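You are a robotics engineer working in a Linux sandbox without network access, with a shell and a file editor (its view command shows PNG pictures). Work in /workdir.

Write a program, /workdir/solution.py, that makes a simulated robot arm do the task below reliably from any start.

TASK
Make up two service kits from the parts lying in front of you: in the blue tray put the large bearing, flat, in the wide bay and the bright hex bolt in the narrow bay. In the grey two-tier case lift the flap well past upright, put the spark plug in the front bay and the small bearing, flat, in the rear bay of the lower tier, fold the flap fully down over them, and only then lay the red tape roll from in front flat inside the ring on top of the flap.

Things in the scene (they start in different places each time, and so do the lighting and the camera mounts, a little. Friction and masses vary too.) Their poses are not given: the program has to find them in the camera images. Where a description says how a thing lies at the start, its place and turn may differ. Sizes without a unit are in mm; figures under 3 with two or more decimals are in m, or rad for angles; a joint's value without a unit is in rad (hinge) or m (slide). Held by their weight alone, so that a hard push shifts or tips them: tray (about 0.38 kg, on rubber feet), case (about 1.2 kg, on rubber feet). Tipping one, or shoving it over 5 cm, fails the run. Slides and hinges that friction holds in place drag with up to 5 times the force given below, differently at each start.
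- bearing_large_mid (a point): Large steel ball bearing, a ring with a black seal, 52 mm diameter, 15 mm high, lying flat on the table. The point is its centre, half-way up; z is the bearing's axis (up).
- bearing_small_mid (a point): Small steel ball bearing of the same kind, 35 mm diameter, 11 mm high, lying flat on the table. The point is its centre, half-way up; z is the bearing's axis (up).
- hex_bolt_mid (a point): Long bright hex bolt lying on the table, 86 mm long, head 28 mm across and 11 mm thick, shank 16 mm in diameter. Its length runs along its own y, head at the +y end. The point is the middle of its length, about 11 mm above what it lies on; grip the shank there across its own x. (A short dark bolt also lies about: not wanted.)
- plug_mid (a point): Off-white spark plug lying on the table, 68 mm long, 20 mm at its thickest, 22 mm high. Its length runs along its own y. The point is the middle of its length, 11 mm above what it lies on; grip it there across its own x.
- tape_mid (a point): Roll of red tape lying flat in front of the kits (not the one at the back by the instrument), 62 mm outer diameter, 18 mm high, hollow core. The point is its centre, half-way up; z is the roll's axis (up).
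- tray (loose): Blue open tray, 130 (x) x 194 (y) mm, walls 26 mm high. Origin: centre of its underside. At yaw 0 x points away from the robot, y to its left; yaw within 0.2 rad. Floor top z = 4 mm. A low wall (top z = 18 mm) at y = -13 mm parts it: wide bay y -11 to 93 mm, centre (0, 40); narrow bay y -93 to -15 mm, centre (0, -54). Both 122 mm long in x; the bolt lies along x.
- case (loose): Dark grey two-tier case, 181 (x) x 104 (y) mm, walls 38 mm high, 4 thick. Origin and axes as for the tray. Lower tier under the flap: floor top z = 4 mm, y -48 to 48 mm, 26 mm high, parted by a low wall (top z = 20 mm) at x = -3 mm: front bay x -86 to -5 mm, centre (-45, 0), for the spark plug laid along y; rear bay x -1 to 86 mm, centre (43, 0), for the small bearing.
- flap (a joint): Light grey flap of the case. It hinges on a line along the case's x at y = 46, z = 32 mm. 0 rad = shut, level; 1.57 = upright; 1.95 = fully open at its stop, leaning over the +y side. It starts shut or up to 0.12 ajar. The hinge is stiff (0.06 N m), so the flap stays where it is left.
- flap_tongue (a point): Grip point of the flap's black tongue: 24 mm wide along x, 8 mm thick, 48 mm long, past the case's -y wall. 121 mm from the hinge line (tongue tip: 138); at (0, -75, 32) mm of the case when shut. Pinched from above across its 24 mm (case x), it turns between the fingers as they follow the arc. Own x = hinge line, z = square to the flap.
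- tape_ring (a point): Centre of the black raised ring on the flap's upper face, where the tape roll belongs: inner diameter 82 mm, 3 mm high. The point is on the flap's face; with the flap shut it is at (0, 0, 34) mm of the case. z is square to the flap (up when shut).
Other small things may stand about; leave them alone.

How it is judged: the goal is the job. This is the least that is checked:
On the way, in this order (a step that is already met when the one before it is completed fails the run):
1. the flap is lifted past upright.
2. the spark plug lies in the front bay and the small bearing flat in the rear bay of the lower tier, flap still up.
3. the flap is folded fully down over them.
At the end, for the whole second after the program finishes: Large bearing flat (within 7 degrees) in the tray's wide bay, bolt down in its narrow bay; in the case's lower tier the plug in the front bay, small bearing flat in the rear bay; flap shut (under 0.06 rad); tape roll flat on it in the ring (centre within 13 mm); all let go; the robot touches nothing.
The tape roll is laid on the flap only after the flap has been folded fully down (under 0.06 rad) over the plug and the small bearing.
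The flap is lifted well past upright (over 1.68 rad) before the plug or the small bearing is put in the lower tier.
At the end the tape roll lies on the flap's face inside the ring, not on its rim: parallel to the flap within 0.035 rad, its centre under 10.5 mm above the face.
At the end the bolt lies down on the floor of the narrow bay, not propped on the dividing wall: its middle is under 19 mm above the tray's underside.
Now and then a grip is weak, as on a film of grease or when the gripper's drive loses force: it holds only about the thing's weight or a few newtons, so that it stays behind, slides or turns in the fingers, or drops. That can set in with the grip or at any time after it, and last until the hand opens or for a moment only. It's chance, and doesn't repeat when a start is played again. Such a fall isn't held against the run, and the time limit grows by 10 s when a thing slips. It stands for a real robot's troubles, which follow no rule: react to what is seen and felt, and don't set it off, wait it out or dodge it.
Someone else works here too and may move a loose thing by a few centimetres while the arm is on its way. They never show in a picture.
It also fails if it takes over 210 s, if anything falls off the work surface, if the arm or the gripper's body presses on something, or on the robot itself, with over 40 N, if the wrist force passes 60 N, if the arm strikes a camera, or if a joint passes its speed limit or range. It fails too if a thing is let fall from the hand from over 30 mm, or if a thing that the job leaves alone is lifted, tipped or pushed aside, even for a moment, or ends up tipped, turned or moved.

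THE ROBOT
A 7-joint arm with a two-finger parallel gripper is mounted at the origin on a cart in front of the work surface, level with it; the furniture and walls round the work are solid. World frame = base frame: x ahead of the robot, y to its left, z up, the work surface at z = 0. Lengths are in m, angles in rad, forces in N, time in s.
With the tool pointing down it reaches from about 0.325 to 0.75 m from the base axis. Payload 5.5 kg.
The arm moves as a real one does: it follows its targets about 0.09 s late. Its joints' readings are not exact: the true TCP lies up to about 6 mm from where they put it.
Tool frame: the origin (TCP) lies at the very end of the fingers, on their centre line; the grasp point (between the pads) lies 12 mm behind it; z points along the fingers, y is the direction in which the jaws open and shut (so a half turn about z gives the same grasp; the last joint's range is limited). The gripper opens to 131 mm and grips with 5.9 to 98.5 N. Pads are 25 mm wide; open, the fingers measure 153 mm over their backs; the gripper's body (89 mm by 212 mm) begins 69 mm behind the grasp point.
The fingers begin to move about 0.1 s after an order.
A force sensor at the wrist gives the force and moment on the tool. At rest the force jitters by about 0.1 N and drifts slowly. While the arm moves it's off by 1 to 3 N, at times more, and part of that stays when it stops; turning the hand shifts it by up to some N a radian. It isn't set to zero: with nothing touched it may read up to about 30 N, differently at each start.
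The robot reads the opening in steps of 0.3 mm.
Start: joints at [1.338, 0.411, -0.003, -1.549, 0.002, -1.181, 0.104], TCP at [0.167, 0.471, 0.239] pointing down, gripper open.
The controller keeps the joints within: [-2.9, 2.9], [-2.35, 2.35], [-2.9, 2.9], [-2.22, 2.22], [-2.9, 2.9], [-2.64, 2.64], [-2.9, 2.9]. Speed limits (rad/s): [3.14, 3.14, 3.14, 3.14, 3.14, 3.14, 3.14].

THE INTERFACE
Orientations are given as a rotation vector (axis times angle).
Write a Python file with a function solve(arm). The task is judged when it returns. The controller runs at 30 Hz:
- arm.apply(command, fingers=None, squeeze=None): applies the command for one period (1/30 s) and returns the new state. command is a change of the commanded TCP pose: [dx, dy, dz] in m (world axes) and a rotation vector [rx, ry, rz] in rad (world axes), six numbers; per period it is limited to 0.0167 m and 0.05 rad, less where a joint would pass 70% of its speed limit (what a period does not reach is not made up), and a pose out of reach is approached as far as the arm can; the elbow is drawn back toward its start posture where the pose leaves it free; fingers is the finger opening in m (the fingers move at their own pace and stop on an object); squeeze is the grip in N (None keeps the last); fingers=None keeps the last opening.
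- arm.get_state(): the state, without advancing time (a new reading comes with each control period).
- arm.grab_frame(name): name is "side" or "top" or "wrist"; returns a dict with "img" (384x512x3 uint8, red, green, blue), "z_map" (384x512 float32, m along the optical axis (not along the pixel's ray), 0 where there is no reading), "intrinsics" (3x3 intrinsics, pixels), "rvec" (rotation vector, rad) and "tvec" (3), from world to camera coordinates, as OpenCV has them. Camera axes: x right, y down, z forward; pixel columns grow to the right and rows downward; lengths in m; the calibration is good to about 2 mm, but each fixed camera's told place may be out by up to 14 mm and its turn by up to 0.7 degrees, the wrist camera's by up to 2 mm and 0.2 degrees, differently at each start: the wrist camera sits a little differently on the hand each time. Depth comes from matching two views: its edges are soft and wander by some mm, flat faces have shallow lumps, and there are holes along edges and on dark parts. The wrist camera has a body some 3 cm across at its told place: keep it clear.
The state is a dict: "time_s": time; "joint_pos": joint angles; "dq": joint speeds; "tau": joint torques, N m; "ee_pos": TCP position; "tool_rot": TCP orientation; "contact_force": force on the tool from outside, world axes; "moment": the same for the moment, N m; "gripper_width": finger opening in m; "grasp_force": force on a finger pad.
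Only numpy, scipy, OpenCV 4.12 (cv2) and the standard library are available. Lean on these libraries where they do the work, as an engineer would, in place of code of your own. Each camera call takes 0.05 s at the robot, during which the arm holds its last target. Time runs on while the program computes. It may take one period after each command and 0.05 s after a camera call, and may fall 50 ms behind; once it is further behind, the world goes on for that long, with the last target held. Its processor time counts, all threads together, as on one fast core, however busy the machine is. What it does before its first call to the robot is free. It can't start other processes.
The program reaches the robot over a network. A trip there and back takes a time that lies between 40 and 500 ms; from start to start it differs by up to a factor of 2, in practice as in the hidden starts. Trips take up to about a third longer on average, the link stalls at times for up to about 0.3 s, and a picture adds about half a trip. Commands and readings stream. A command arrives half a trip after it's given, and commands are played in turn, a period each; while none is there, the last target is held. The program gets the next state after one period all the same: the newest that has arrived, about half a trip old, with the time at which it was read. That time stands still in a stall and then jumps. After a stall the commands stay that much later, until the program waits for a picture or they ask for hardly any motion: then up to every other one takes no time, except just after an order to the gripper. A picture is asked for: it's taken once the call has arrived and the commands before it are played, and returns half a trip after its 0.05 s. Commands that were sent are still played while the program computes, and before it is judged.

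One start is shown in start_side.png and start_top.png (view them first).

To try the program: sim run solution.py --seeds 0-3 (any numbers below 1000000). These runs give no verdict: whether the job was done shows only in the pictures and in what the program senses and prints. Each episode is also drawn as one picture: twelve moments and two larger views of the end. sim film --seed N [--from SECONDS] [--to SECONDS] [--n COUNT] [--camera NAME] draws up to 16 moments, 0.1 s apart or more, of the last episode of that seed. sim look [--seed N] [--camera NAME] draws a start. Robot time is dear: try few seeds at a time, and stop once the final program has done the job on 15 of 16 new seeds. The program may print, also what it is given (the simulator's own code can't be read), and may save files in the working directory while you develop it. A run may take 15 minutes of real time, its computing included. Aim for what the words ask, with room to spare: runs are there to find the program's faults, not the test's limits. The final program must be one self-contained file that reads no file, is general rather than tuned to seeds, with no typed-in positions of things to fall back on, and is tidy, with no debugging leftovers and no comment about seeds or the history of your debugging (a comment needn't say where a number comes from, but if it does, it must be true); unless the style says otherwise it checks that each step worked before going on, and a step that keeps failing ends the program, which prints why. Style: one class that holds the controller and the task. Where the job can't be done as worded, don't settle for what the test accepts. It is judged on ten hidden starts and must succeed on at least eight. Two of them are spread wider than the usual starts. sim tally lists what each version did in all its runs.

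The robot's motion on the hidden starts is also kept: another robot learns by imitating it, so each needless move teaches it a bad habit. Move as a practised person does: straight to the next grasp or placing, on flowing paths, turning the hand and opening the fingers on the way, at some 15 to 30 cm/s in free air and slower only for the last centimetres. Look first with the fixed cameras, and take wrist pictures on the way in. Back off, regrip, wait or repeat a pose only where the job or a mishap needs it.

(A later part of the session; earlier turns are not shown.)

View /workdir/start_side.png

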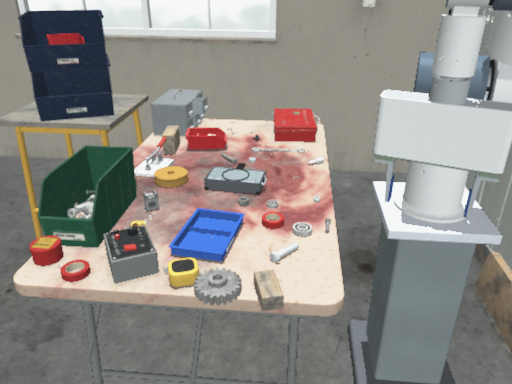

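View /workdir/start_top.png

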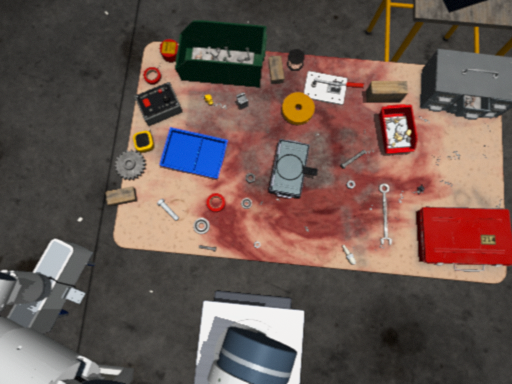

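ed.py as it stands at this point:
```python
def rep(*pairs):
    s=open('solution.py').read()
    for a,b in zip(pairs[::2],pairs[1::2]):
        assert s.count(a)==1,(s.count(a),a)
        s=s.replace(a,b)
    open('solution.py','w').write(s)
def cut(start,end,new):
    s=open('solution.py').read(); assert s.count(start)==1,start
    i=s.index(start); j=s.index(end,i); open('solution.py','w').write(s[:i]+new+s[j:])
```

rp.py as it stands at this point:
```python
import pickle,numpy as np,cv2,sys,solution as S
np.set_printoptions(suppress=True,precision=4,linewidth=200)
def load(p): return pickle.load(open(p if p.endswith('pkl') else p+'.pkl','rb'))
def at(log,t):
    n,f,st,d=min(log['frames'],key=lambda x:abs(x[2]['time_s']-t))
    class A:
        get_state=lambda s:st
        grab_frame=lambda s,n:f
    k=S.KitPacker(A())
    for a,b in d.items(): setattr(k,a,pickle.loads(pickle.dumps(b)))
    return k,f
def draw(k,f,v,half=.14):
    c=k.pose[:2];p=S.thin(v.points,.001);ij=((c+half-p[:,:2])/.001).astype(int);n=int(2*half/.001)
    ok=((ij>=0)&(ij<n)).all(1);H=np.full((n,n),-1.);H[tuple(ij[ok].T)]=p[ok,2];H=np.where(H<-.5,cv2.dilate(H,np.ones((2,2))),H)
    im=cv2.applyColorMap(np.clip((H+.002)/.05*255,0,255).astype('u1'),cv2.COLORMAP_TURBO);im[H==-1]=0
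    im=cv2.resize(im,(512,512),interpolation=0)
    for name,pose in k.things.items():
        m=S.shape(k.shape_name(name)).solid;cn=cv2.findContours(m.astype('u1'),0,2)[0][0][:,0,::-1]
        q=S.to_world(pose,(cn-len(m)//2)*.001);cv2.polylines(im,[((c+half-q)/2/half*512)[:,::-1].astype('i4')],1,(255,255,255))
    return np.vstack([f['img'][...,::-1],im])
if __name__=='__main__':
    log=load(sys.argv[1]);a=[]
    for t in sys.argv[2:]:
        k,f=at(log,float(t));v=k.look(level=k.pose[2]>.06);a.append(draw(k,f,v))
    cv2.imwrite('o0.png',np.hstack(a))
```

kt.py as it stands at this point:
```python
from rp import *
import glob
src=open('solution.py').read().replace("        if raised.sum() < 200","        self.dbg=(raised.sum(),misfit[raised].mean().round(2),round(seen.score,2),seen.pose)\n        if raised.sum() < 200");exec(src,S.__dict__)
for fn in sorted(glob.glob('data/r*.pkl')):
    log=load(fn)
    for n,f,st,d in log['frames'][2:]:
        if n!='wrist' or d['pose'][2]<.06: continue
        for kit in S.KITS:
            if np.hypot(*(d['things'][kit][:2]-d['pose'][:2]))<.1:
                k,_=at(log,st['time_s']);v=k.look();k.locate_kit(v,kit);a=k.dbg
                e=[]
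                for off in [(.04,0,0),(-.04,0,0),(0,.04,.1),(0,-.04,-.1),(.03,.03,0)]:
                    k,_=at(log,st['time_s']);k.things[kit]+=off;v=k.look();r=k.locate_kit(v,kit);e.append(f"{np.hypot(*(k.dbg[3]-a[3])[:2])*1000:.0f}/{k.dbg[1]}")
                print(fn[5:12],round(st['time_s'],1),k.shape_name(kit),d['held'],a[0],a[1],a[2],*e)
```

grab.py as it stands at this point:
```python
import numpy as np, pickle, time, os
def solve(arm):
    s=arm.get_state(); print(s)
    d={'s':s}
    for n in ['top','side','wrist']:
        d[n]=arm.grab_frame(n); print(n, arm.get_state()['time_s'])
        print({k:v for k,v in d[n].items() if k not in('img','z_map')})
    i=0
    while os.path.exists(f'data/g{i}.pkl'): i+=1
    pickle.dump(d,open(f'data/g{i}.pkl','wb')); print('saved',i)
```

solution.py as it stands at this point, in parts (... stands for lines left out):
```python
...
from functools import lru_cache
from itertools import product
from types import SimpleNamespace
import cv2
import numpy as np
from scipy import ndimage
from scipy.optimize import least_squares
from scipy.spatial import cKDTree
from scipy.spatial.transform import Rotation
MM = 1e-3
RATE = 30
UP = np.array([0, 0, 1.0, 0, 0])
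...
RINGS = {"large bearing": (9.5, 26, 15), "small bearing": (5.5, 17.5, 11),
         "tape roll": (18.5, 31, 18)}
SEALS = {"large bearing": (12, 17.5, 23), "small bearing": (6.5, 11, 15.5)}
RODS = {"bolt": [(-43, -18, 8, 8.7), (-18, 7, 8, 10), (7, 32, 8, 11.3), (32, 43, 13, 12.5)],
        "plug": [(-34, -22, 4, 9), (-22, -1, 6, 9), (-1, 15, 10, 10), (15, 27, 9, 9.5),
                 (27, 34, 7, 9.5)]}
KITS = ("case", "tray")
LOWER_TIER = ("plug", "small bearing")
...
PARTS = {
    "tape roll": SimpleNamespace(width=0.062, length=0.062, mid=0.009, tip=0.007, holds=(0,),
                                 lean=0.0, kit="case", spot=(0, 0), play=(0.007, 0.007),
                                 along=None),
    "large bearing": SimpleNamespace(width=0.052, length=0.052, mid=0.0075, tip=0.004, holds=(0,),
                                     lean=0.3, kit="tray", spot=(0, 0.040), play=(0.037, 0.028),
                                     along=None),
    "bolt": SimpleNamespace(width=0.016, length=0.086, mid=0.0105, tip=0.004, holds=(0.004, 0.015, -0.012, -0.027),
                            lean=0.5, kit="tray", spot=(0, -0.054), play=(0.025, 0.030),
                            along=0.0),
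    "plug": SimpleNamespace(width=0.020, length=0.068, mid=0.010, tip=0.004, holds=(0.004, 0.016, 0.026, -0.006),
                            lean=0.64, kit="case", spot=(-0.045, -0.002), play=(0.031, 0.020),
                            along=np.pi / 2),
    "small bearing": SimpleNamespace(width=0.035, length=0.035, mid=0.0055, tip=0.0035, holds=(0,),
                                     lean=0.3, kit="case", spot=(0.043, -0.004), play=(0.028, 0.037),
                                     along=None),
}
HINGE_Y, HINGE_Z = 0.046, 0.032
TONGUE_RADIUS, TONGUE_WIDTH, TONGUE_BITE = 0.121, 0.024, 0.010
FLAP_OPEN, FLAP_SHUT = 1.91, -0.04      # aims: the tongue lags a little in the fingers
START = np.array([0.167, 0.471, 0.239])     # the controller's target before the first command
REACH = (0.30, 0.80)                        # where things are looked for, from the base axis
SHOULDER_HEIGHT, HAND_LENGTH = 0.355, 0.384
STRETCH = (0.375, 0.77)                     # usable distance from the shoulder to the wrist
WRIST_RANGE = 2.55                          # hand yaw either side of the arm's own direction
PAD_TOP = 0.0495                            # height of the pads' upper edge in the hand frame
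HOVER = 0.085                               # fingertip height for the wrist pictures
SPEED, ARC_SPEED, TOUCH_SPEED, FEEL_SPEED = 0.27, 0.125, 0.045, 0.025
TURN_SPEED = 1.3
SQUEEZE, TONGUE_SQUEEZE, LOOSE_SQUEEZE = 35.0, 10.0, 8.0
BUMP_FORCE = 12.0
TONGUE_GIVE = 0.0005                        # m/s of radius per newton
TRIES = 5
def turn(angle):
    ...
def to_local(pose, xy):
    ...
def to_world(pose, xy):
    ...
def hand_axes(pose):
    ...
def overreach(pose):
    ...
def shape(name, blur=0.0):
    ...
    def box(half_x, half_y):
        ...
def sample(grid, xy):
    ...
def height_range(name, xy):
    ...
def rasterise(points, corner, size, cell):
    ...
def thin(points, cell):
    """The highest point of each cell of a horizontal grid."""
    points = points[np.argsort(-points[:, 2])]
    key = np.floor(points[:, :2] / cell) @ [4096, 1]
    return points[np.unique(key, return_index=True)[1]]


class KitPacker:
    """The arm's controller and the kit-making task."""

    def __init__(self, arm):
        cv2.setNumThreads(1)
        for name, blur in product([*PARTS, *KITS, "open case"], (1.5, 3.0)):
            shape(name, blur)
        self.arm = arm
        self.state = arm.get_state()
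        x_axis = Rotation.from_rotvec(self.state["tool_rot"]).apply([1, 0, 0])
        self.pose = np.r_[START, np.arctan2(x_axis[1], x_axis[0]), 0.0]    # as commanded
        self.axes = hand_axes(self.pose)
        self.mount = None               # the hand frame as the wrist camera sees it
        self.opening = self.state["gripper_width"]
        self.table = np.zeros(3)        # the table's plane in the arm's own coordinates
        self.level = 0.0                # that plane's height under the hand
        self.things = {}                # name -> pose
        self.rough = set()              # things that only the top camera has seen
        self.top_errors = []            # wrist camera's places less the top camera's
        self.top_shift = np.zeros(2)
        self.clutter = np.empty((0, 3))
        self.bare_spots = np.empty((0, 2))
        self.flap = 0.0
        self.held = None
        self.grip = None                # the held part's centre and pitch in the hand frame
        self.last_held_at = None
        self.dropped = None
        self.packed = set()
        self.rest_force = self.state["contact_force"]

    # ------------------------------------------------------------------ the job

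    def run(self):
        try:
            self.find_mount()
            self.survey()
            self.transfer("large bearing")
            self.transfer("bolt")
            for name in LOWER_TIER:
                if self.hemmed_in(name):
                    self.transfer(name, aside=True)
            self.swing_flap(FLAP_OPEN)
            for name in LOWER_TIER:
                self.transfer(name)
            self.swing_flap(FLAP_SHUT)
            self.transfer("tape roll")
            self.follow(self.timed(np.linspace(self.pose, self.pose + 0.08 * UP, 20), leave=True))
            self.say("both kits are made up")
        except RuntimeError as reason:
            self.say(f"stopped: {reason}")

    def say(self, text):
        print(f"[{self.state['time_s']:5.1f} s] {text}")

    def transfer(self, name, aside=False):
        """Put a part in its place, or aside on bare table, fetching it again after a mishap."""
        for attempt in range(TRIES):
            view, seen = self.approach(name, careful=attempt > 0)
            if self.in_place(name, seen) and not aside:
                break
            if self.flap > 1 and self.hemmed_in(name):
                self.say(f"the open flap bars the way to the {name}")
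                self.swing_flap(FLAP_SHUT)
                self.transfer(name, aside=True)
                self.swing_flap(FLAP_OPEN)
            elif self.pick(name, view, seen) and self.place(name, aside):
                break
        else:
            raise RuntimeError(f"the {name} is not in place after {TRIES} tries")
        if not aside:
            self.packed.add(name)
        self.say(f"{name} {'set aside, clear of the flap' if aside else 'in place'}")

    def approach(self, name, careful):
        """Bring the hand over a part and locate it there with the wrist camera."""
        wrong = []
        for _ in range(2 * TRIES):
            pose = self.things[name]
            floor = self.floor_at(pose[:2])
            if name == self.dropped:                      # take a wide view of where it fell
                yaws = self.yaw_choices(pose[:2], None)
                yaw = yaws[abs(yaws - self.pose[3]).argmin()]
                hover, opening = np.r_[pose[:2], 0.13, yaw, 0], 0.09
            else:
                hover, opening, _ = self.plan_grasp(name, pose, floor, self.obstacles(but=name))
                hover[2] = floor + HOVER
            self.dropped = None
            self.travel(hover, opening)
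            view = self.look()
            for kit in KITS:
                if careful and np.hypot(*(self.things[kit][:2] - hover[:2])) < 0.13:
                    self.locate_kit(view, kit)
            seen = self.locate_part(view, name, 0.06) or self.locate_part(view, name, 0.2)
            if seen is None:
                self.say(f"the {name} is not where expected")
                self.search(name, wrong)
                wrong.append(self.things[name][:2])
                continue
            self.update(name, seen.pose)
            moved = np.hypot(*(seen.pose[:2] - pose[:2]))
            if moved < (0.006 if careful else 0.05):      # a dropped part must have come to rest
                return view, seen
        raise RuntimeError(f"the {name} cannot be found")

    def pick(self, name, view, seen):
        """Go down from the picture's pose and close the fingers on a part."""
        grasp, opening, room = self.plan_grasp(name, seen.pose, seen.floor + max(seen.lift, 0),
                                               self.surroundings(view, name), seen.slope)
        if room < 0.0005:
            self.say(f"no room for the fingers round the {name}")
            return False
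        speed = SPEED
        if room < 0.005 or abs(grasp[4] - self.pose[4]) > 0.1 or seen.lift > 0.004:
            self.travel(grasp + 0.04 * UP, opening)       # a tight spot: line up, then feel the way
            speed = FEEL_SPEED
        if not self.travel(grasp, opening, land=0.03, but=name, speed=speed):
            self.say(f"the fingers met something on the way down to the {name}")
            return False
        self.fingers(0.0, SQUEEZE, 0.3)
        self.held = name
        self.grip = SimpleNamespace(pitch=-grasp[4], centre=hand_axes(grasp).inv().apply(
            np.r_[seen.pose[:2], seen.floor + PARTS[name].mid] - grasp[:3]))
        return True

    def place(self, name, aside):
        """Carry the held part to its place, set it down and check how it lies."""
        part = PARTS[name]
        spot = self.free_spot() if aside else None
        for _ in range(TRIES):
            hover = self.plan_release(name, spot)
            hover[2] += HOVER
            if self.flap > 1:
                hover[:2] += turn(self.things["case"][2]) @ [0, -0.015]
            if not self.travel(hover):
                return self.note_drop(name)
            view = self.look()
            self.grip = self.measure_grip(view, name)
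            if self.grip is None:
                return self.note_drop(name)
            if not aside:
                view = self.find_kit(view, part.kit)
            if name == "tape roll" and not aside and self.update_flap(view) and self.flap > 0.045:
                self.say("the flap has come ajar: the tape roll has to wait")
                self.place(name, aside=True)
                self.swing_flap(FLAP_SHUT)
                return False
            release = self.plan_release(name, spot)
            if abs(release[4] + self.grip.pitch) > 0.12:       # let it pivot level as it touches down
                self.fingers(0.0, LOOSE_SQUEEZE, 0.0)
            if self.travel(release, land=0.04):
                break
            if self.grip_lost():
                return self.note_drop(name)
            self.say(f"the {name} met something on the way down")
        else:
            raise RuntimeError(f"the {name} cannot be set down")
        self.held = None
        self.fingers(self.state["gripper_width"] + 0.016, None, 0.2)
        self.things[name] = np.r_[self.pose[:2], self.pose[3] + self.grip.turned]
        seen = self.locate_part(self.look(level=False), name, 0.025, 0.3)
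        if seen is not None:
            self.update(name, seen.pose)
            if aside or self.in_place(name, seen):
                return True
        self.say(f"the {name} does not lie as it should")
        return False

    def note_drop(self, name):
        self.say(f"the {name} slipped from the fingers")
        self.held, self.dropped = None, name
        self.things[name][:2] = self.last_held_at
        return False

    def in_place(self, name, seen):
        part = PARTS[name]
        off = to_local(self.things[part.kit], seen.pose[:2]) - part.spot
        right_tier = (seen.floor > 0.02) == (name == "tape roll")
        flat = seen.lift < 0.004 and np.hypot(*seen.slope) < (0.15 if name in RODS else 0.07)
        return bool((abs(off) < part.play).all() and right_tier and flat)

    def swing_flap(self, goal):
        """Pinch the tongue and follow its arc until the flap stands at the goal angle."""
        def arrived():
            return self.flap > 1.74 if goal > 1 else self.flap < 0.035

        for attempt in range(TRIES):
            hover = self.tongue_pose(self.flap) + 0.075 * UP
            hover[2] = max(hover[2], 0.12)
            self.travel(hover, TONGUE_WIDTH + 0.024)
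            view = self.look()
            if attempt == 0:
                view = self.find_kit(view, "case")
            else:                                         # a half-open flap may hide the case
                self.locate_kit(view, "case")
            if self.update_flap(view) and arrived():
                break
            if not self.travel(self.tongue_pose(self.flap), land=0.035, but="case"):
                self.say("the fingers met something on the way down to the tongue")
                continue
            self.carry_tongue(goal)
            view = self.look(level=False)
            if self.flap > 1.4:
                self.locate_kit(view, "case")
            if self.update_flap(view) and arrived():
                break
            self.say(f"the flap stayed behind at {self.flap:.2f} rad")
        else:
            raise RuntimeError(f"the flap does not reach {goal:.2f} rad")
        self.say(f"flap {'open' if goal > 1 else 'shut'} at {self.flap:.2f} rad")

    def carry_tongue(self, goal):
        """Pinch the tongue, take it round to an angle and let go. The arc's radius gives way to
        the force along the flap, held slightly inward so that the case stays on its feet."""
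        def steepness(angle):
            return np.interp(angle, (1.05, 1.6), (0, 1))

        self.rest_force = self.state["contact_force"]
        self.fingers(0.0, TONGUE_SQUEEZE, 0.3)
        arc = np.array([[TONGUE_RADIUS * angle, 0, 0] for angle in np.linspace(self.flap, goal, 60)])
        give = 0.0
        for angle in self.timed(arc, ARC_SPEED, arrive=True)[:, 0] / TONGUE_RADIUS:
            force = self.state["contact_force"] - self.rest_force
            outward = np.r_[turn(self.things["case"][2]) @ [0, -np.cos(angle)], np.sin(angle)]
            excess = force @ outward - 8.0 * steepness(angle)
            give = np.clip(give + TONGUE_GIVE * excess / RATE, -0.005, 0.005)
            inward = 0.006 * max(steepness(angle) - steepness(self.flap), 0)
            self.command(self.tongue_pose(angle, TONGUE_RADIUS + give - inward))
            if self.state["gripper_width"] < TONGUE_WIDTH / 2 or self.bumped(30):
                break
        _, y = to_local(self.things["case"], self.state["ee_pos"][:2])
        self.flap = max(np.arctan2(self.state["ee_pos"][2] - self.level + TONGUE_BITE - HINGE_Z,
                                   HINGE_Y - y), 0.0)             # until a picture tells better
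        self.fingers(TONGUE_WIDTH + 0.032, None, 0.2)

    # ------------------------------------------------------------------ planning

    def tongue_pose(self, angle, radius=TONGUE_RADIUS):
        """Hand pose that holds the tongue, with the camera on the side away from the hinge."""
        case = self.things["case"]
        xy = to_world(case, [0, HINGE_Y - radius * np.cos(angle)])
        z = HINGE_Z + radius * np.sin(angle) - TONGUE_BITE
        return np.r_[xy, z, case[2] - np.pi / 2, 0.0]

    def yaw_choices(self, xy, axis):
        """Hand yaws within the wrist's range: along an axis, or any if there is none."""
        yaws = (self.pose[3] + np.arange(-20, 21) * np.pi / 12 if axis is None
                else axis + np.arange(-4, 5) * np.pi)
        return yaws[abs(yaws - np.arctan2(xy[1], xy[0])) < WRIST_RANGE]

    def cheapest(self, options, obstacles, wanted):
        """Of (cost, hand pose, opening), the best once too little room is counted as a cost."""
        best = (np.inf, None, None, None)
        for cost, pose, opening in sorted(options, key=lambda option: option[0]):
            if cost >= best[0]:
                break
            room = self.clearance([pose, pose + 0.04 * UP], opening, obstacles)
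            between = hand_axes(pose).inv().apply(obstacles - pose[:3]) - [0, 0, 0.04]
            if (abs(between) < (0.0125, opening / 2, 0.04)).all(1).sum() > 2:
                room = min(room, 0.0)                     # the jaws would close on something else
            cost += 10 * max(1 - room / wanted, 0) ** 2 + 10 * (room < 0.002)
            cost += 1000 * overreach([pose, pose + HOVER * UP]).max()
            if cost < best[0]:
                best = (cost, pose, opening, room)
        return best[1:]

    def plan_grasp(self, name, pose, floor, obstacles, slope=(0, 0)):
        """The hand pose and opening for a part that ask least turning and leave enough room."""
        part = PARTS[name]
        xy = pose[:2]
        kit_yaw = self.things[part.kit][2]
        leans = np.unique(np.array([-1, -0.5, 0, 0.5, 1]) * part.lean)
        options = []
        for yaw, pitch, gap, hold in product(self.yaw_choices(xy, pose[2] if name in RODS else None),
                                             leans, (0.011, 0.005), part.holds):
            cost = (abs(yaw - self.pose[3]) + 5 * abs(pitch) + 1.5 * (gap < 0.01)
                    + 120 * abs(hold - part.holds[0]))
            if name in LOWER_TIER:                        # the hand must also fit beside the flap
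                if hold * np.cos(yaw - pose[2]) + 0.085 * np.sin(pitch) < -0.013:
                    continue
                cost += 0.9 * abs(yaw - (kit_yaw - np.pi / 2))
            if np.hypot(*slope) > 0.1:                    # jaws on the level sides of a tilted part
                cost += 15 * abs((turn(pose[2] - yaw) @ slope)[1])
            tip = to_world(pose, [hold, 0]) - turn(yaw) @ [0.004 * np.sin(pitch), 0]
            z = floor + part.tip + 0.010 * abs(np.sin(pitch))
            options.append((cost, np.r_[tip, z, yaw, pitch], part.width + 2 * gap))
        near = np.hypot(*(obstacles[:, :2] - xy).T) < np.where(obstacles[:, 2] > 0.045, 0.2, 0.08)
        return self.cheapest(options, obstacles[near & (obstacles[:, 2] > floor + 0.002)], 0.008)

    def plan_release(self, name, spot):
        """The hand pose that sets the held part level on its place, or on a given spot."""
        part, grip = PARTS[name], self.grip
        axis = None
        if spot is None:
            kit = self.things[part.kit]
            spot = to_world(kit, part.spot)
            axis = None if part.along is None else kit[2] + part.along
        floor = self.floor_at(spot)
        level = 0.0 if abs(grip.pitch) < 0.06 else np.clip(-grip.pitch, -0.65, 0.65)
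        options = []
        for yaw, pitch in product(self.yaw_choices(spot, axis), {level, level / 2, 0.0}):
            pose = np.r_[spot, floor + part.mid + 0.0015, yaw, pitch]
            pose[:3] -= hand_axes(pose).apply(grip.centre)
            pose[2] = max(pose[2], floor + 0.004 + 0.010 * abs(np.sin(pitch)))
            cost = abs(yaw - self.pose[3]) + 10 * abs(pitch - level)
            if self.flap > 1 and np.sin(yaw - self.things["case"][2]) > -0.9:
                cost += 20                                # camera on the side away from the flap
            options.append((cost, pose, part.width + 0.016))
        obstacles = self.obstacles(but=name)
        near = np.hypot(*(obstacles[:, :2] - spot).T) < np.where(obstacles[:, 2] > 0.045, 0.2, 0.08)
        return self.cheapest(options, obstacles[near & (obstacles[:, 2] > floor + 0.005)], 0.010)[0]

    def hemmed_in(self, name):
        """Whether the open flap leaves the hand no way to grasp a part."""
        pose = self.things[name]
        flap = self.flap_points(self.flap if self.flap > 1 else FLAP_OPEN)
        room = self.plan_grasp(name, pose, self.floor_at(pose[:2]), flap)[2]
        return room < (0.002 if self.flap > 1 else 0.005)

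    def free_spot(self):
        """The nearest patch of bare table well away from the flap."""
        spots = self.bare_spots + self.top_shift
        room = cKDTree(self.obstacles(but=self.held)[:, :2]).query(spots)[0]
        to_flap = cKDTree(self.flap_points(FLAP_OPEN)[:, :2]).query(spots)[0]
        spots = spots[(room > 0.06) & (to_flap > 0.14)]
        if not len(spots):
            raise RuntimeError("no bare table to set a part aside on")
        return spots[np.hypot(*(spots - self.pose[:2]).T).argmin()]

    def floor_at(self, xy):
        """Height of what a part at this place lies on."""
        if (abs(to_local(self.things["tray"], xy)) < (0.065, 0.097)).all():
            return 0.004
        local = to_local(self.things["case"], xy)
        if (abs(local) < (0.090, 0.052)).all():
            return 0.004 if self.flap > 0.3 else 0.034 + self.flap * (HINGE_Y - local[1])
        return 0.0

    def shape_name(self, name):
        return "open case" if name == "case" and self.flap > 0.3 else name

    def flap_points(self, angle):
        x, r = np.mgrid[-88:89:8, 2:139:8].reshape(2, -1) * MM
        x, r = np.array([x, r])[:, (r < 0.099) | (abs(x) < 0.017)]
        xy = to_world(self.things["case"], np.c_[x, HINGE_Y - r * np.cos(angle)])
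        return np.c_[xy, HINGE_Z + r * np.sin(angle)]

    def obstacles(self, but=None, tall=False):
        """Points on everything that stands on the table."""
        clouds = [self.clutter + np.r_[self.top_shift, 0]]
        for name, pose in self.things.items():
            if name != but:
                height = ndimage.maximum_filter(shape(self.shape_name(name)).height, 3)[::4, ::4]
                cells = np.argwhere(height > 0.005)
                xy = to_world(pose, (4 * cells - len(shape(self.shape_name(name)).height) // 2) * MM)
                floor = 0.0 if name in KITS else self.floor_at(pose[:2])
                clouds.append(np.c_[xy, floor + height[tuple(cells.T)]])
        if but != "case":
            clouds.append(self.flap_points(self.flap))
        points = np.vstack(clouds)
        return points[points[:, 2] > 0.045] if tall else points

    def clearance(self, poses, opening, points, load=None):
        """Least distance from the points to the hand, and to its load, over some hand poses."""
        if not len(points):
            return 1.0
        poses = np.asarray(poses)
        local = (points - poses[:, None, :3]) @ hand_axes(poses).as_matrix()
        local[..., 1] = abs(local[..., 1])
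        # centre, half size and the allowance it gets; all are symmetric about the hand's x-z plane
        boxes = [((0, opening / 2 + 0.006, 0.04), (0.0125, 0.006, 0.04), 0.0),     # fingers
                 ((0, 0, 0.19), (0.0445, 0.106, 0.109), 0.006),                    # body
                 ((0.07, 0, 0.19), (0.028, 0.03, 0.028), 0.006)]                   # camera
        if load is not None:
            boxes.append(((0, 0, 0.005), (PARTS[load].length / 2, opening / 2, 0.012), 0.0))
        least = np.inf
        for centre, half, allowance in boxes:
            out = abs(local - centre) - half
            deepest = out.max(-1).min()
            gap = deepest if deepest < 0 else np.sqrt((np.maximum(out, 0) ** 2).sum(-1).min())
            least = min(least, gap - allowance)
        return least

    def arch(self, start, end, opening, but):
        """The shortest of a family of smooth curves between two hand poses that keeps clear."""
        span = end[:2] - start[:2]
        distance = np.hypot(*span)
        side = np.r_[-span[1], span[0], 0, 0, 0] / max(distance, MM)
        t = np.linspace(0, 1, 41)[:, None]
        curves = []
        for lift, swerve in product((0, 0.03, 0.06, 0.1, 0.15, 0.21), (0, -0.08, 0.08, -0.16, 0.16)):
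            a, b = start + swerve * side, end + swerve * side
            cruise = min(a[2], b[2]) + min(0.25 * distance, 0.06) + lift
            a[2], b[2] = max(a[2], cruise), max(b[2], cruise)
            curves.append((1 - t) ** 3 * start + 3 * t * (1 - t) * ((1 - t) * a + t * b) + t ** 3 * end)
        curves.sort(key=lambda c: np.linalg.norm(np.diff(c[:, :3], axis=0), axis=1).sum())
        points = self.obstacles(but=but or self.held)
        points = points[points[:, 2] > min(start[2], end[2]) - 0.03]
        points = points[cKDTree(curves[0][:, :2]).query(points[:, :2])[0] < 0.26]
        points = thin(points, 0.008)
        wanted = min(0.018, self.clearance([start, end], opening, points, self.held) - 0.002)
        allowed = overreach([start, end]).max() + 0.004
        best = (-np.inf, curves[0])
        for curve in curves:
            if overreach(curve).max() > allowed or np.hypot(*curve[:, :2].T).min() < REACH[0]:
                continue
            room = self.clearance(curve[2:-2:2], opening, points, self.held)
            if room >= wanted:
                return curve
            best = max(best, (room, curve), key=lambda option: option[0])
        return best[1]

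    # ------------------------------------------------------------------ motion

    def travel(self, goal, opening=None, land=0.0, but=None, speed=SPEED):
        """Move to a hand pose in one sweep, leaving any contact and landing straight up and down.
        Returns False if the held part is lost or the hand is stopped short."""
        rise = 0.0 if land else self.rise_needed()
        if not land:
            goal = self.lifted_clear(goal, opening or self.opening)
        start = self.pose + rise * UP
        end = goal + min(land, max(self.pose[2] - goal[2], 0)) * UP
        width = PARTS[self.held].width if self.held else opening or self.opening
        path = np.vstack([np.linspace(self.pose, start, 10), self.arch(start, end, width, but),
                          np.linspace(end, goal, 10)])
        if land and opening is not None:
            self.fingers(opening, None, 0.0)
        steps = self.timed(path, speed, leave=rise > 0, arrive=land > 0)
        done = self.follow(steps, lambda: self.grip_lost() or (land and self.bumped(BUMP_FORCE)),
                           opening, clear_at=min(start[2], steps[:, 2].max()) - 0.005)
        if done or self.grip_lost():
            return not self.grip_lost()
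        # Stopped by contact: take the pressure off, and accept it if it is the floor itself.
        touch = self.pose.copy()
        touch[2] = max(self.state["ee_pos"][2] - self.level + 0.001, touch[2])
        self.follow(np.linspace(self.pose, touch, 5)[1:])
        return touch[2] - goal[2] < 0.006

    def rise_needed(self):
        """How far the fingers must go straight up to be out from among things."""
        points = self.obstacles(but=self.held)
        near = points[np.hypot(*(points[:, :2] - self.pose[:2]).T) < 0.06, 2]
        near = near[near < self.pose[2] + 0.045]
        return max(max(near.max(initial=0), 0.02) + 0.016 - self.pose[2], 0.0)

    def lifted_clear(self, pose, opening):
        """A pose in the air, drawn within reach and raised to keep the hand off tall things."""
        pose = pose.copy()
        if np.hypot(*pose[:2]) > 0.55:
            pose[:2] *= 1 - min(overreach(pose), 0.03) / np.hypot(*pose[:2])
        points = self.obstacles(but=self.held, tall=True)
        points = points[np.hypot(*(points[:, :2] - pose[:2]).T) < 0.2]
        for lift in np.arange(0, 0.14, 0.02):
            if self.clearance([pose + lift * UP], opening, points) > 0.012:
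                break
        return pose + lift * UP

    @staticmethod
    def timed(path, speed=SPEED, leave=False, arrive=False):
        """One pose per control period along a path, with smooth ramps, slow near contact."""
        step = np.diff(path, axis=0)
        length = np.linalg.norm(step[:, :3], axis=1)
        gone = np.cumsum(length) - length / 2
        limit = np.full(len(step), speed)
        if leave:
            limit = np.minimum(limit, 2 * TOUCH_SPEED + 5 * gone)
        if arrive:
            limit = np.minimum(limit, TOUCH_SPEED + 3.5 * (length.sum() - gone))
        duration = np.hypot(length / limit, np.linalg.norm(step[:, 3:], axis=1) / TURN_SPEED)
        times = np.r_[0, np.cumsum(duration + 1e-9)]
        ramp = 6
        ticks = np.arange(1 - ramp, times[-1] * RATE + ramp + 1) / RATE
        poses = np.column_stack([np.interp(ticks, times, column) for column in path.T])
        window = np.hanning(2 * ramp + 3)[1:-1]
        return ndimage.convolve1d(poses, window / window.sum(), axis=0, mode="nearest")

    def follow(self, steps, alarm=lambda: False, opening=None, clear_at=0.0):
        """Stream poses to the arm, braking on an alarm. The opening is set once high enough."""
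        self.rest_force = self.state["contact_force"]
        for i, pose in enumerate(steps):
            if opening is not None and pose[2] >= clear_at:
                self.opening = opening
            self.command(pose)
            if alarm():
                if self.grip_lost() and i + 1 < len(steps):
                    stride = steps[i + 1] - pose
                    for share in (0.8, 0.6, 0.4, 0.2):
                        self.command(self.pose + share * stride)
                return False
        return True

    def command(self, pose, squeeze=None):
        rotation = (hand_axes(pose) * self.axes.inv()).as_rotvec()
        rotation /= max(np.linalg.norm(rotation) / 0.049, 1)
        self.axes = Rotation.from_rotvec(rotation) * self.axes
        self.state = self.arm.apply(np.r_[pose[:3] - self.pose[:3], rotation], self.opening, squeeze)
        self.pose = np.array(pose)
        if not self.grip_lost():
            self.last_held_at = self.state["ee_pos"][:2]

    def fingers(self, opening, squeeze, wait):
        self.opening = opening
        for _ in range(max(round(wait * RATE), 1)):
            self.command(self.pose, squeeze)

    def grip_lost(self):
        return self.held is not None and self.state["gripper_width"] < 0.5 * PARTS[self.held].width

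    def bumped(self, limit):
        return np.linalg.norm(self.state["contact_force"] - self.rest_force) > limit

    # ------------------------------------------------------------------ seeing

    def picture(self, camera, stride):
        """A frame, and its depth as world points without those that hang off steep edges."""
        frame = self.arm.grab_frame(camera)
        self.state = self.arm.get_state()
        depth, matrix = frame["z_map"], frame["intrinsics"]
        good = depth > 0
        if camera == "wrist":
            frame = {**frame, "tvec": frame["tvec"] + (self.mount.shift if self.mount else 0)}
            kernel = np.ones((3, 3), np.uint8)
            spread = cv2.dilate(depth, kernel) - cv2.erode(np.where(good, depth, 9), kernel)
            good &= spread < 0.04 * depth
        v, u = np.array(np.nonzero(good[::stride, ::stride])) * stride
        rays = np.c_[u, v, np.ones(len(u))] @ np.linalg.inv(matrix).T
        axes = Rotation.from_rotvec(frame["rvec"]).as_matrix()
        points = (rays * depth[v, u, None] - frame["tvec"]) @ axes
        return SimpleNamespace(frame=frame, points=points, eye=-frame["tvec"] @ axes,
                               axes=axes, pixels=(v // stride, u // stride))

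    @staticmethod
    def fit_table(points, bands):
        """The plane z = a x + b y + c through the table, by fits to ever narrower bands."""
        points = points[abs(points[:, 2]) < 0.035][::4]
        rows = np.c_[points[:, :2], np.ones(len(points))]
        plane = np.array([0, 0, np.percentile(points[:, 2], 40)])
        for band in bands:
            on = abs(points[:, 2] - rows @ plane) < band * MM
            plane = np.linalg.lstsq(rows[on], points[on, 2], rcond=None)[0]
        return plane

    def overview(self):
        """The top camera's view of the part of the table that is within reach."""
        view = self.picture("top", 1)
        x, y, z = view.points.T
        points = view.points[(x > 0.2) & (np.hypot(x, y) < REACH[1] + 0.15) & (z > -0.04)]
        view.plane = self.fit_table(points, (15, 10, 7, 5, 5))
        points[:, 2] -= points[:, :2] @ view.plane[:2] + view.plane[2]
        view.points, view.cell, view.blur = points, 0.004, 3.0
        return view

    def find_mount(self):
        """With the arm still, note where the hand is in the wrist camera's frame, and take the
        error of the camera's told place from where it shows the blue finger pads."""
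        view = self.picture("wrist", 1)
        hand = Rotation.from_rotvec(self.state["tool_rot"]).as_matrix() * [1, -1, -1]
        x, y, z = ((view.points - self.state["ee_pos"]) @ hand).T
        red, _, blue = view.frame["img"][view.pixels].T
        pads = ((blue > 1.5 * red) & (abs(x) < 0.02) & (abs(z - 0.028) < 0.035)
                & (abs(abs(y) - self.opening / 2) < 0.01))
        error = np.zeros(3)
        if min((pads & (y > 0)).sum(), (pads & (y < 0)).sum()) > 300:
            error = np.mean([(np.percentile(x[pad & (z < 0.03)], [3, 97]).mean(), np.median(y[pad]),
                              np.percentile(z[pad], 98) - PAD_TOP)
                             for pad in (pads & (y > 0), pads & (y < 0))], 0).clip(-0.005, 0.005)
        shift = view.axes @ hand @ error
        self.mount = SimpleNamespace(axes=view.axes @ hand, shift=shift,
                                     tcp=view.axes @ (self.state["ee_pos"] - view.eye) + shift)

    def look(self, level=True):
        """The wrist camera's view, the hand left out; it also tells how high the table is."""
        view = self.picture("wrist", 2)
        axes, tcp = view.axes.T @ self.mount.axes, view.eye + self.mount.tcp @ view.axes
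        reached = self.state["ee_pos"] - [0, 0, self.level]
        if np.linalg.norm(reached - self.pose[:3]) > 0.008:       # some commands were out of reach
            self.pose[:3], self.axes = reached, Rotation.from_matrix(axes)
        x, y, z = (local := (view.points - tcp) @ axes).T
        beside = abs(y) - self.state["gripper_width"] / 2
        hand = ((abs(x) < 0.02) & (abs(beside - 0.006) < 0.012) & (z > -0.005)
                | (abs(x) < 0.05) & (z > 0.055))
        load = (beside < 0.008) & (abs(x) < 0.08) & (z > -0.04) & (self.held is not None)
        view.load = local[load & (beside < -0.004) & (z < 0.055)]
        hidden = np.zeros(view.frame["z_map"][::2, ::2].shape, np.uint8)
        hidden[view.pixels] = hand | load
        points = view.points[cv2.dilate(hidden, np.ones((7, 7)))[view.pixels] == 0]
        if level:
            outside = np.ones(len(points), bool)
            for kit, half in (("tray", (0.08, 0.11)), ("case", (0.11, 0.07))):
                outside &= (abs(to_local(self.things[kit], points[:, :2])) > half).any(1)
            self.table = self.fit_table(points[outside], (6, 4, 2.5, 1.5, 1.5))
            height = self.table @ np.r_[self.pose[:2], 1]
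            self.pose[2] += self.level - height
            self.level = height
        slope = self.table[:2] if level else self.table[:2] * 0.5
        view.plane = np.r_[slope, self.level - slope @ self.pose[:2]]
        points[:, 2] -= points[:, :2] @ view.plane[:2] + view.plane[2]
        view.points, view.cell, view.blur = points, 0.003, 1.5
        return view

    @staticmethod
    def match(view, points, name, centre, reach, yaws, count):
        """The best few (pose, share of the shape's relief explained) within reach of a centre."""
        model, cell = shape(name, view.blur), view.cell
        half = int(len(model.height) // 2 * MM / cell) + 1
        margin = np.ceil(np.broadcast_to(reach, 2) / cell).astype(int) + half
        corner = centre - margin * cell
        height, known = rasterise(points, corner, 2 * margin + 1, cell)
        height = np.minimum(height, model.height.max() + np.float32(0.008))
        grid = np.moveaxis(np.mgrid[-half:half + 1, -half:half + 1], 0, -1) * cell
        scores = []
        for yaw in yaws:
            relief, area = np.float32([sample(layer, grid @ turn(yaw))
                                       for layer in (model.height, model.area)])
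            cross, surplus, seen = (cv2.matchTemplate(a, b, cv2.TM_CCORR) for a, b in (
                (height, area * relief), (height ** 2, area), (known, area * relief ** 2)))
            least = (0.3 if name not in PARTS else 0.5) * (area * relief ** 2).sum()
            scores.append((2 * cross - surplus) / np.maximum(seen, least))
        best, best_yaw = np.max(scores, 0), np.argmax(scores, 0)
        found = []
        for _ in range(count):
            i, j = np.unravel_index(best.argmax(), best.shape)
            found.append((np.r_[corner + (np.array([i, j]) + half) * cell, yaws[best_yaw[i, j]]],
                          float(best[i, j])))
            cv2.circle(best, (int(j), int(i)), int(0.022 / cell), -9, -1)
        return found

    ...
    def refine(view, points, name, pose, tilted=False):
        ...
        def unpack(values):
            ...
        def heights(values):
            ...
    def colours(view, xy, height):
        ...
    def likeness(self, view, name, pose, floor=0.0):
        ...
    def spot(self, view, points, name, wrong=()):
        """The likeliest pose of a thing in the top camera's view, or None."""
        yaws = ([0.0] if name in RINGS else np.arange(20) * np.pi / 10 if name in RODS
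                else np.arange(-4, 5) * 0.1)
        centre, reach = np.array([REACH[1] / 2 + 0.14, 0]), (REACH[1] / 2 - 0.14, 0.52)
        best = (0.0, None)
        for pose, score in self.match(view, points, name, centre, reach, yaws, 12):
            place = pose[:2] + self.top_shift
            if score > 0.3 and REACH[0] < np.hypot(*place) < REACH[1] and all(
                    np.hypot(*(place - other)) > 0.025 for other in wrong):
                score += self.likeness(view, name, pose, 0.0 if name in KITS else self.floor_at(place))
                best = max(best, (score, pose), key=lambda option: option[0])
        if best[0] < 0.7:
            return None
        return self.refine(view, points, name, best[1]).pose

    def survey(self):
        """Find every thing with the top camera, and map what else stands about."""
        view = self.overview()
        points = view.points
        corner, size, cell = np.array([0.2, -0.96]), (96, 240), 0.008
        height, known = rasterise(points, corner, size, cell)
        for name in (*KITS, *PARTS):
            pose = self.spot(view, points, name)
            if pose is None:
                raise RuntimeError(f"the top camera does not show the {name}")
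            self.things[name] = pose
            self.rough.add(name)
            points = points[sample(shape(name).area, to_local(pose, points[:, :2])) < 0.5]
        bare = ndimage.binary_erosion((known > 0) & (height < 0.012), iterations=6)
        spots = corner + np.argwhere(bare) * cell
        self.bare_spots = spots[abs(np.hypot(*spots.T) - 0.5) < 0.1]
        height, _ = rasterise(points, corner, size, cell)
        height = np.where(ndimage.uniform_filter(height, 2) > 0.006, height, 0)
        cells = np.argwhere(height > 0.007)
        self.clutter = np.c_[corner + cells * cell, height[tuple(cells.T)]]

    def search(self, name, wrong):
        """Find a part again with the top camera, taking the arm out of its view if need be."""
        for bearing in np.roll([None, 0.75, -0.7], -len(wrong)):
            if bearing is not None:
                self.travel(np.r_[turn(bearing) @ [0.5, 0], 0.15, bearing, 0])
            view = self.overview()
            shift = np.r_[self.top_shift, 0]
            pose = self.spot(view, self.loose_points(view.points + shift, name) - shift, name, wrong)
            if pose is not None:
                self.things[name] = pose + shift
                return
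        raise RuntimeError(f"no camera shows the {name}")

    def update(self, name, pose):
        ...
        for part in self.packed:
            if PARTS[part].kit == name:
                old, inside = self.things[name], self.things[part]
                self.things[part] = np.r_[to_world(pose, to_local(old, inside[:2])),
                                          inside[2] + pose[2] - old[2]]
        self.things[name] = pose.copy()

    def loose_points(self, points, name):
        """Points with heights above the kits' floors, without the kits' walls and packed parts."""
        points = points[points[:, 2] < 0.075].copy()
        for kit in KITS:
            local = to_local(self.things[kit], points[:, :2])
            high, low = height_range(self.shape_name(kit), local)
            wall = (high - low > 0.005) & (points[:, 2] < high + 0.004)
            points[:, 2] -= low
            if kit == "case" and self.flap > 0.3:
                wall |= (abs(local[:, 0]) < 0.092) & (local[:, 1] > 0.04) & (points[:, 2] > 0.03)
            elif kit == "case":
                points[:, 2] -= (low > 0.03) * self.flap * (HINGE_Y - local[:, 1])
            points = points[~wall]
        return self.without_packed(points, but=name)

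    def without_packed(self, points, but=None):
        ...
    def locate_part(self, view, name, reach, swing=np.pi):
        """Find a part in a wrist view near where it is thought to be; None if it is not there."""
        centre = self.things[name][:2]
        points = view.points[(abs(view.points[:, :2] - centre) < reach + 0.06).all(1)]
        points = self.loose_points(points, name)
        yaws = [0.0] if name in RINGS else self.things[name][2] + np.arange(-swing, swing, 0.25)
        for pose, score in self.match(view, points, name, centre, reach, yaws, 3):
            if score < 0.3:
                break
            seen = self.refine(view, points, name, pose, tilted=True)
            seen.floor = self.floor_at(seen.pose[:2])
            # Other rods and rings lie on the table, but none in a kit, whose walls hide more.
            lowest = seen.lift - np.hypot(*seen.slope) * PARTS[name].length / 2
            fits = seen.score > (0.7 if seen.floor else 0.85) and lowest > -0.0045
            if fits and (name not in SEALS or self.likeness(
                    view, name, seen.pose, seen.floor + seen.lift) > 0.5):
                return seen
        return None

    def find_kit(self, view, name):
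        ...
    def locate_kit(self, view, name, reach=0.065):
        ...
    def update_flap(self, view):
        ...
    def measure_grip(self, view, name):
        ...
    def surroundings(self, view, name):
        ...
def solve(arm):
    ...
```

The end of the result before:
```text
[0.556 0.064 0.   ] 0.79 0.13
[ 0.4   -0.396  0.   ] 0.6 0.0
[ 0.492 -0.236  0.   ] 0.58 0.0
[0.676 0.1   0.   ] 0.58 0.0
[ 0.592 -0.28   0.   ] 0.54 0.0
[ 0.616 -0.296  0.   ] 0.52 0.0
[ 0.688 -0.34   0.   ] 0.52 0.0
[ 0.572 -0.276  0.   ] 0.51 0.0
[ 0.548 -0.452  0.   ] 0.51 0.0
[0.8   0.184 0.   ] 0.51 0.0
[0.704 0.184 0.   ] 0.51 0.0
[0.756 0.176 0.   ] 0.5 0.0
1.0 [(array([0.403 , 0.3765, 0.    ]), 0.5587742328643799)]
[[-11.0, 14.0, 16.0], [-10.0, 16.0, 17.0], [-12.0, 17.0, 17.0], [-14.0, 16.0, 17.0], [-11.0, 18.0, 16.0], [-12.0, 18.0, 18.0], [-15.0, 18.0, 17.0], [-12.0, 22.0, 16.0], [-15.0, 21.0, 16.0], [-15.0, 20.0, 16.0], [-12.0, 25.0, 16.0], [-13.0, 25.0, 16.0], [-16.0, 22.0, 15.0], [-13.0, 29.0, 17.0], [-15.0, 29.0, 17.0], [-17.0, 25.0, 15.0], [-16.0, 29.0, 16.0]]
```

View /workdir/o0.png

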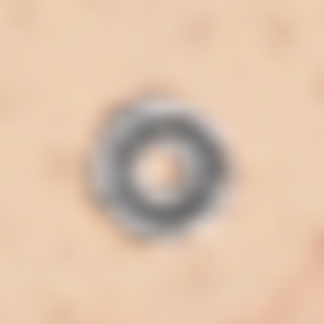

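```bash
cd /workdir; python3 - <<'E'
from ed import *
rep('(0.004, 0.015, -0.012, -0.027)','(0.004, 0.016, -0.014, -0.032)',
'''                self.search(name, wrong)
                wrong.append(self.things[name][:2])
''','''                wrong.append(pose[:2])
                self.search(name, wrong)
''',
'np.roll([None, 0.75, -0.7], -len(wrong))','np.roll([None, 0.75, -0.7], 1 - len(wrong))',
'centre, reach, yaws, 12):','centre, reach, yaws,\n                                      30 if name in SEALS else 10):',
'''        height, known = rasterise(points, corner, size, cell)
        for name in (*KITS, *PARTS):
''','''        height, known = rasterise(points, corner, size, cell)
        lumps = cv2.GaussianBlur(ndimage.median_filter(height * (height < 0.012), 9), (0, 0), 1.5)
        points[:, 2] -= ndimage.map_coordinates(lumps, ((points[:, :2] - corner) / cell).T, order=1)
        for name in (*KITS, *PARTS):
''',
'''    def loose_points(self, points, name):
        """Points with heights above the kits' floors, without the kits' walls and packed parts."""
        points = points[points[:, 2] < 0.075].copy()
''','''    def loose_points(self, points, name, floor=None):
        """Points without the kits' walls and the packed parts. Their heights are from what is
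        under each, or for those that stand clear of it from the given floor."""
        points = points[points[:, 2] < 0.075]
        points = np.c_[points, points[:, 2]]
''',
'''        return self.without_packed(points, but=name)
''','''        if floor is not None:
            points[:, 2] = np.where(points[:, 2] > 0.004, points[:, 3] - floor, points[:, 2])
        return self.without_packed(points[:, :3], but=name)
''',
'''        points = self.loose_points(points, name)
''','',
'self.match(view, points, name, centre, reach, yaws, 3):','self.match(view, self.loose_points(points, name), name, centre, reach,\n                                      yaws, 3):',
'''            seen = self.refine(view, points, name, pose, tilted=True)
            seen.floor = self.floor_at(seen.pose[:2])
''','''            floor = self.floor_at(pose[:2])
            seen = self.refine(view, self.loose_points(points, name, floor), name, pose, tilted=True)
            seen.floor = floor
''',
'''# Other rods and rings lie on the table, but none in a kit, whose walls hide more.''','''# A rod on the table has to fit closely, as other bolts lie there too.''',
'(0.7 if seen.floor else 0.85)','(0.85 if name in RODS and not floor else 0.68)',
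'''            if self.update_flap(view) and arrived():
                break
            self.say(f"the flap st''','''            if not self.update_flap(view):                # left behind the hand, out of view
                self.follow(self.timed(np.linspace(self.pose, self.pose + (0.22 - self.pose[2]) * UP)))
                if not self.update_flap(self.look()):
                    raise RuntimeError("the wrist camera does not show the flap")
            if arrived():
                break
            self.say(f"the flap st''')
E
cat > offtop2.py <<'E'
from rp import *
import glob,time
T=[]
for fn in sorted(glob.glob('data/r*.pkl'))+[f'data/g{i}.pkl' for i in range(17,36)]:
    log=load(fn);f,st=(log['frames'][1][1:3]) if 'frames' in log else (log['top'],log['s'])
    class A:
        get_state=lambda s:st
        grab_frame=lambda s,n:f
    k=S.KitPacker(A());m=k.match;out={}
    def mm(v,p,name,*a):
        r=m(v,p,name,*a);sc=sorted([(s+k.likeness(v,name,q),s,tuple(q)) for q,s in r if s>.3 and .3<np.hypot(*q[:2])<.8])[::-1]
        o=[x for x in sc if np.hypot(x[2][0]-sc[0][2][0],x[2][1]-sc[0][2][1])>.05]
        out[name]=f"{name[:5]} {sc[0][0]:.2f}({sc[0][1]:.2f})/{o[0][0] if o else 0:.2f}";return r
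    k.match=mm;k.survey();print(fn[5:12],*out.values(),len(k.clutter))
E
python3 offtop2.py
```

```text
r-5_501 case 1.79(0.97)/0.00 tray 1.44(0.63)/0.00 tape  1.64(0.84)/0.56 large 1.82(0.82)/0.43 bolt 1.62(0.78)/1.24 plug 1.62(0.74)/1.10 small 1.44(0.73)/0.61 2289
r19_526 case 1.80(0.95)/0.00 tray 1.45(0.64)/0.00 tape  1.62(0.85)/0.00 large 1.83(0.83)/0.46 bolt 1.76(0.87)/1.37 plug 1.68(0.81)/1.22 small 1.23(0.75)/1.11 2278
r20_498 case 1.83(0.95)/0.00 tray 1.51(0.58)/0.00 tape  1.68(0.85)/0.57 large 1.80(0.80)/0.42 bolt 1.70(0.79)/1.44 plug 1.72(0.81)/1.31 small 1.50(0.50)/1.13 2390
r20_505 case 1.82(0.97)/0.00 tray 1.53(0.60)/0.00 tape  1.65(0.80)/0.56 large 1.87(0.87)/0.39 bolt 1.52(0.76)/1.26 plug 1.60(0.80)/1.12 small 1.71(0.71)/0.87 2346
r21_514 case 1.81(0.96)/0.00 tray 1.35(0.59)/0.00 tape  1.56(0.80)/0.80 large 1.86(0.86)/0.40 bolt 1.80(0.87)/1.50 plug 1.73(0.78)/1.30 small 1.73(0.73)/0.80 2359
r22_509 case 1.83(0.96)/0.00 tray 1.49(0.59)/0.00 tape  1.67(0.85)/0.75 large 1.85(0.85)/0.46 bolt 1.63(0.79)/1.44 plug 1.75(0.85)/1.18 small 1.73(0.76)/0.72 2264
r31_514 case 1.78(0.97)/0.00 tray 1.60(0.67)/0.00 tape  1.62(0.79)/0.52 large 1.81(0.81)/0.41 bolt 1.80(0.91)/1.15 plug 1.65(0.84)/1.04 small 1.79(0.79)/0.74 2462
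r32_514 case 1.81(0.94)/0.00 tray 1.46(0.58)/0.00 tape  1.56(0.78)/0.82 large 1.91(0.91)/0.42 bolt 1.70(0.83)/1.27 plug 1.62(0.77)/1.23 small 1.58(0.71)/0.81 2331
r48_524 case 1.82(0.95)/0.00 tray 1.54(0.60)/0.00 tape  1.66(0.85)/0.73 large 1.87(0.87)/0.38 bolt 1.70(0.81)/1.42 plug 1.81(0.89)/1.13 small 1.57(0.57)/0.90 2363
r52_485 case 1.85(0.98)/0.00 tray 1.55(0.65)/0.00 tape  1.67(0.87)/0.55 large 1.79(0.79)/0.46 bolt 1.80(0.91)/1.21 plug 1.72(0.86)/1.20 small 1.62(0.76)/0.81 2435
r54_515 case 1.80(0.94)/0.00 tray 1.46(0.57)/0.00 tape  1.66(0.85)/0.70 large 1.83(0.83)/0.41 bolt 1.63(0.76)/1.42 plug 1.76(0.86)/1.18 small 1.41(0.78)/0.69 2227
r55_512 case 1.85(0.97)/0.00 tray 1.50(0.62)/0.00 tape  1.67(0.84)/0.50 large 1.88(0.88)/0.44 bolt 1.74(0.83)/1.40 plug 1.67(0.80)/1.18 small 1.33(0.76)/0.78 2373
r55_528 case 1.82(0.96)/0.00 tray 1.49(0.56)/0.00 tape  1.62(0.84)/0.38 large 1.84(0.84)/0.45 bolt 1.71(0.86)/1.14 plug 1.67(0.78)/1.25 small 1.69(0.78)/0.65 2285
r63_508 case 1.81(0.96)/0.00 tray 1.36(0.53)/0.00 tape  1.62(0.86)/0.52 large 1.80(0.80)/0.49 bolt 1.75(0.89)/1.49 plug 1.74(0.87)/1.29 small 1.76(0.84)/0.64 2217
r70_517 case 1.80(0.95)/0.00 tray 1.55(0.63)/0.00 tape  1.68(0.88)/0.81 large 1.88(0.88)/0.48 bolt 1.80(0.89)/1.19 plug 1.67(0.76)/1.25 small 1.61(0.67)/0.67 2447
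r72_514 case 1.90(0.96)/0.00 tray 1.42(0.55)/0.00 tape  1.70(0.88)/0.43 large 1.86(0.86)/0.36 bolt 1.75(0.83)/1.35 plug 1.68(0.77)/1.23 small 1.71(0.71)/0.77 2348
r81_502 case 1.84(0.96)/0.00 tray 1.44(0.62)/0.00 tape  1.63(0.85)/0.67 large 1.84(0.84)/0.46 bolt 1.69(0.86)/1.45 plug 1.76(0.90)/1.23 small 1.55(0.81)/0.74 2398
g17.pkl case 1.83(0.96)/0.00 tray 1.50(0.58)/0.00 tape  1.65(0.83)/0.67 large 1.85(0.85)/0.39 bolt 1.69(0.77)/1.44 plug 1.78(0.87)/1.26 small 1.69(0.71)/1.09 2371
g18.pkl case 1.82(0.96)/0.00 tray 1.51(0.61)/0.00 tape  1.65(0.83)/0.47 large 1.83(0.83)/0.43 bolt 1.73(0.86)/1.21 plug 1.74(0.82)/1.23 small 1.71(0.77)/0.70 2326
g19.pkl case 1.82(0.96)/0.00 tray 1.46(0.63)/0.00 tape  1.65(0.82)/0.54 large 1.83(0.83)/0.38 bolt 1.57(0.79)/1.32 plug 1.74(0.86)/1.23 small 1.55(0.73)/0.72 2329
g20.pkl case 1.79(0.96)/0.00 tray 1.52(0.59)/0.00 tape  1.57(0.81)/0.00 large 1.82(0.82)/0.38 bolt 1.70(0.80)/1.33 plug 1.70(0.86)/1.18 small 1.61(0.78)/0.83 2412
g21.pkl case 1.80(0.97)/0.00 tray 1.42(0.61)/0.00 tape  1.58(0.85)/0.64 large 1.87(0.87)/0.55 bolt 1.61(0.82)/1.34 plug 1.73(0.85)/1.29 small 1.48(0.54)/1.10 2305
g22.pkl case 1.81(0.96)/0.00 tray 1.45(0.57)/0.00 tape  1.68(0.84)/0.48 large 1.90(0.90)/0.37 bolt 1.84(0.89)/1.49 plug 1.84(0.84)/1.31 small 1.50(0.70)/0.71 2347
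g23.pkl case 1.81(0.94)/0.00 tray 1.52(0.58)/0.00 tape  1.66(0.85)/0.59 large 1.88(0.88)/0.36 bolt 1.78(0.87)/1.15 plug 1.50(0.77)/1.20 small 1.34(0.78)/0.73 2346
g24.pkl case 1.82(0.96)/0.00 tray 1.48(0.62)/0.00 tape  1.61(0.82)/0.52 large 1.82(0.82)/0.36 bolt 1.70(0.84)/1.38 plug 1.71(0.80)/1.39 small 1.53(0.73)/0.70 2377
g25.pkl case 1.84(0.96)/0.00 tray 1.46(0.62)/0.00 tape  1.60(0.84)/0.74 large 1.85(0.85)/0.41 bolt 1.65(0.84)/1.30 plug 1.65(0.83)/1.28 small 0.80(0.69)/0.74 2354
g26.pkl case 1.77(0.96)/0.00 tray 1.50(0.63)/0.00 tape  1.60(0.85)/0.47 large 1.86(0.86)/0.50 bolt 1.68(0.77)/1.29 plug 1.76(0.85)/1.11 small 1.45(0.77)/0.81 2444
g27.pkl case 1.85(0.98)/0.00 tray 1.52(0.60)/0.00 tape  1.59(0.78)/0.66 large 1.87(0.87)/0.38 bolt 1.71(0.85)/1.36 plug 1.70(0.84)/1.06 small 1.48(0.76)/0.73 2309
g28.pkl case 1.73(0.95)/0.00 tray 1.43(0.54)/0.00 tape  1.58(0.78)/0.30 large 1.89(0.89)/0.37 bolt 1.71(0.86)/1.31 plug 1.73(0.83)/1.20 small 1.81(0.81)/0.79 2338
g29.pkl case 1.86(0.95)/0.00 tray 1.49(0.59)/0.00 tape  1.57(0.77)/0.56 large 1.81(0.81)/0.38 bolt 1.73(0.87)/1.42 plug 1.79(0.92)/1.24 small 1.55(0.68)/0.98 2442
g30.pkl case 1.77(0.96)/0.00 tray 1.51(0.60)/0.00 tape  1.53(0.80)/0.78 large 1.82(0.82)/0.48 bolt 1.71(0.87)/1.38 plug 1.73(0.84)/1.13 small 1.43(0.78)/0.86 2411
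g31.pkl case 1.85(0.96)/0.00 tray 1.49(0.63)/0.00 tape  1.68(0.86)/0.76 large 1.85(0.85)/0.45 bolt 1.60(0.74)/1.12 plug 1.69(0.80)/1.21 small 1.32(0.78)/0.76 2292
g32.pkl case 1.75(0.95)/0.00 tray 1.54(0.58)/0.00 tape  1.64(0.81)/0.51 large 1.80(0.80)/0.45 bolt 1.75(0.87)/1.39 plug 1.80(0.85)/1.31 small 1.73(0.73)/0.68 2408
g33.pkl case 1.76(0.95)/0.00 tray 1.51(0.57)/0.00 tape  1.68(0.84)/0.41 large 1.87(0.87)/0.39 bolt 1.75(0.86)/1.46 plug 1.79(0.85)/1.26 small 1.18(0.67)/0.94 2341
g34.pkl case 1.85(0.96)/0.00 tray 1.40(0.62)/0.00 tape  1.56(0.86)/0.73 large 1.90(0.90)/0.45 bolt 1.60(0.79)/1.38 plug 1.74(0.88)/1.13 small 1.34(0.82)/0.73 2390
g35.pkl case 1.82(0.96)/0.00 tray 1.45(0.61)/0.00 tape  1.60(0.81)/0.58 large 1.87(0.87)/0.41 bolt 1.62(0.76)/1.28 plug 1.67(0.78)/1.13 small 1.76(0.76)/0.79 2340
```

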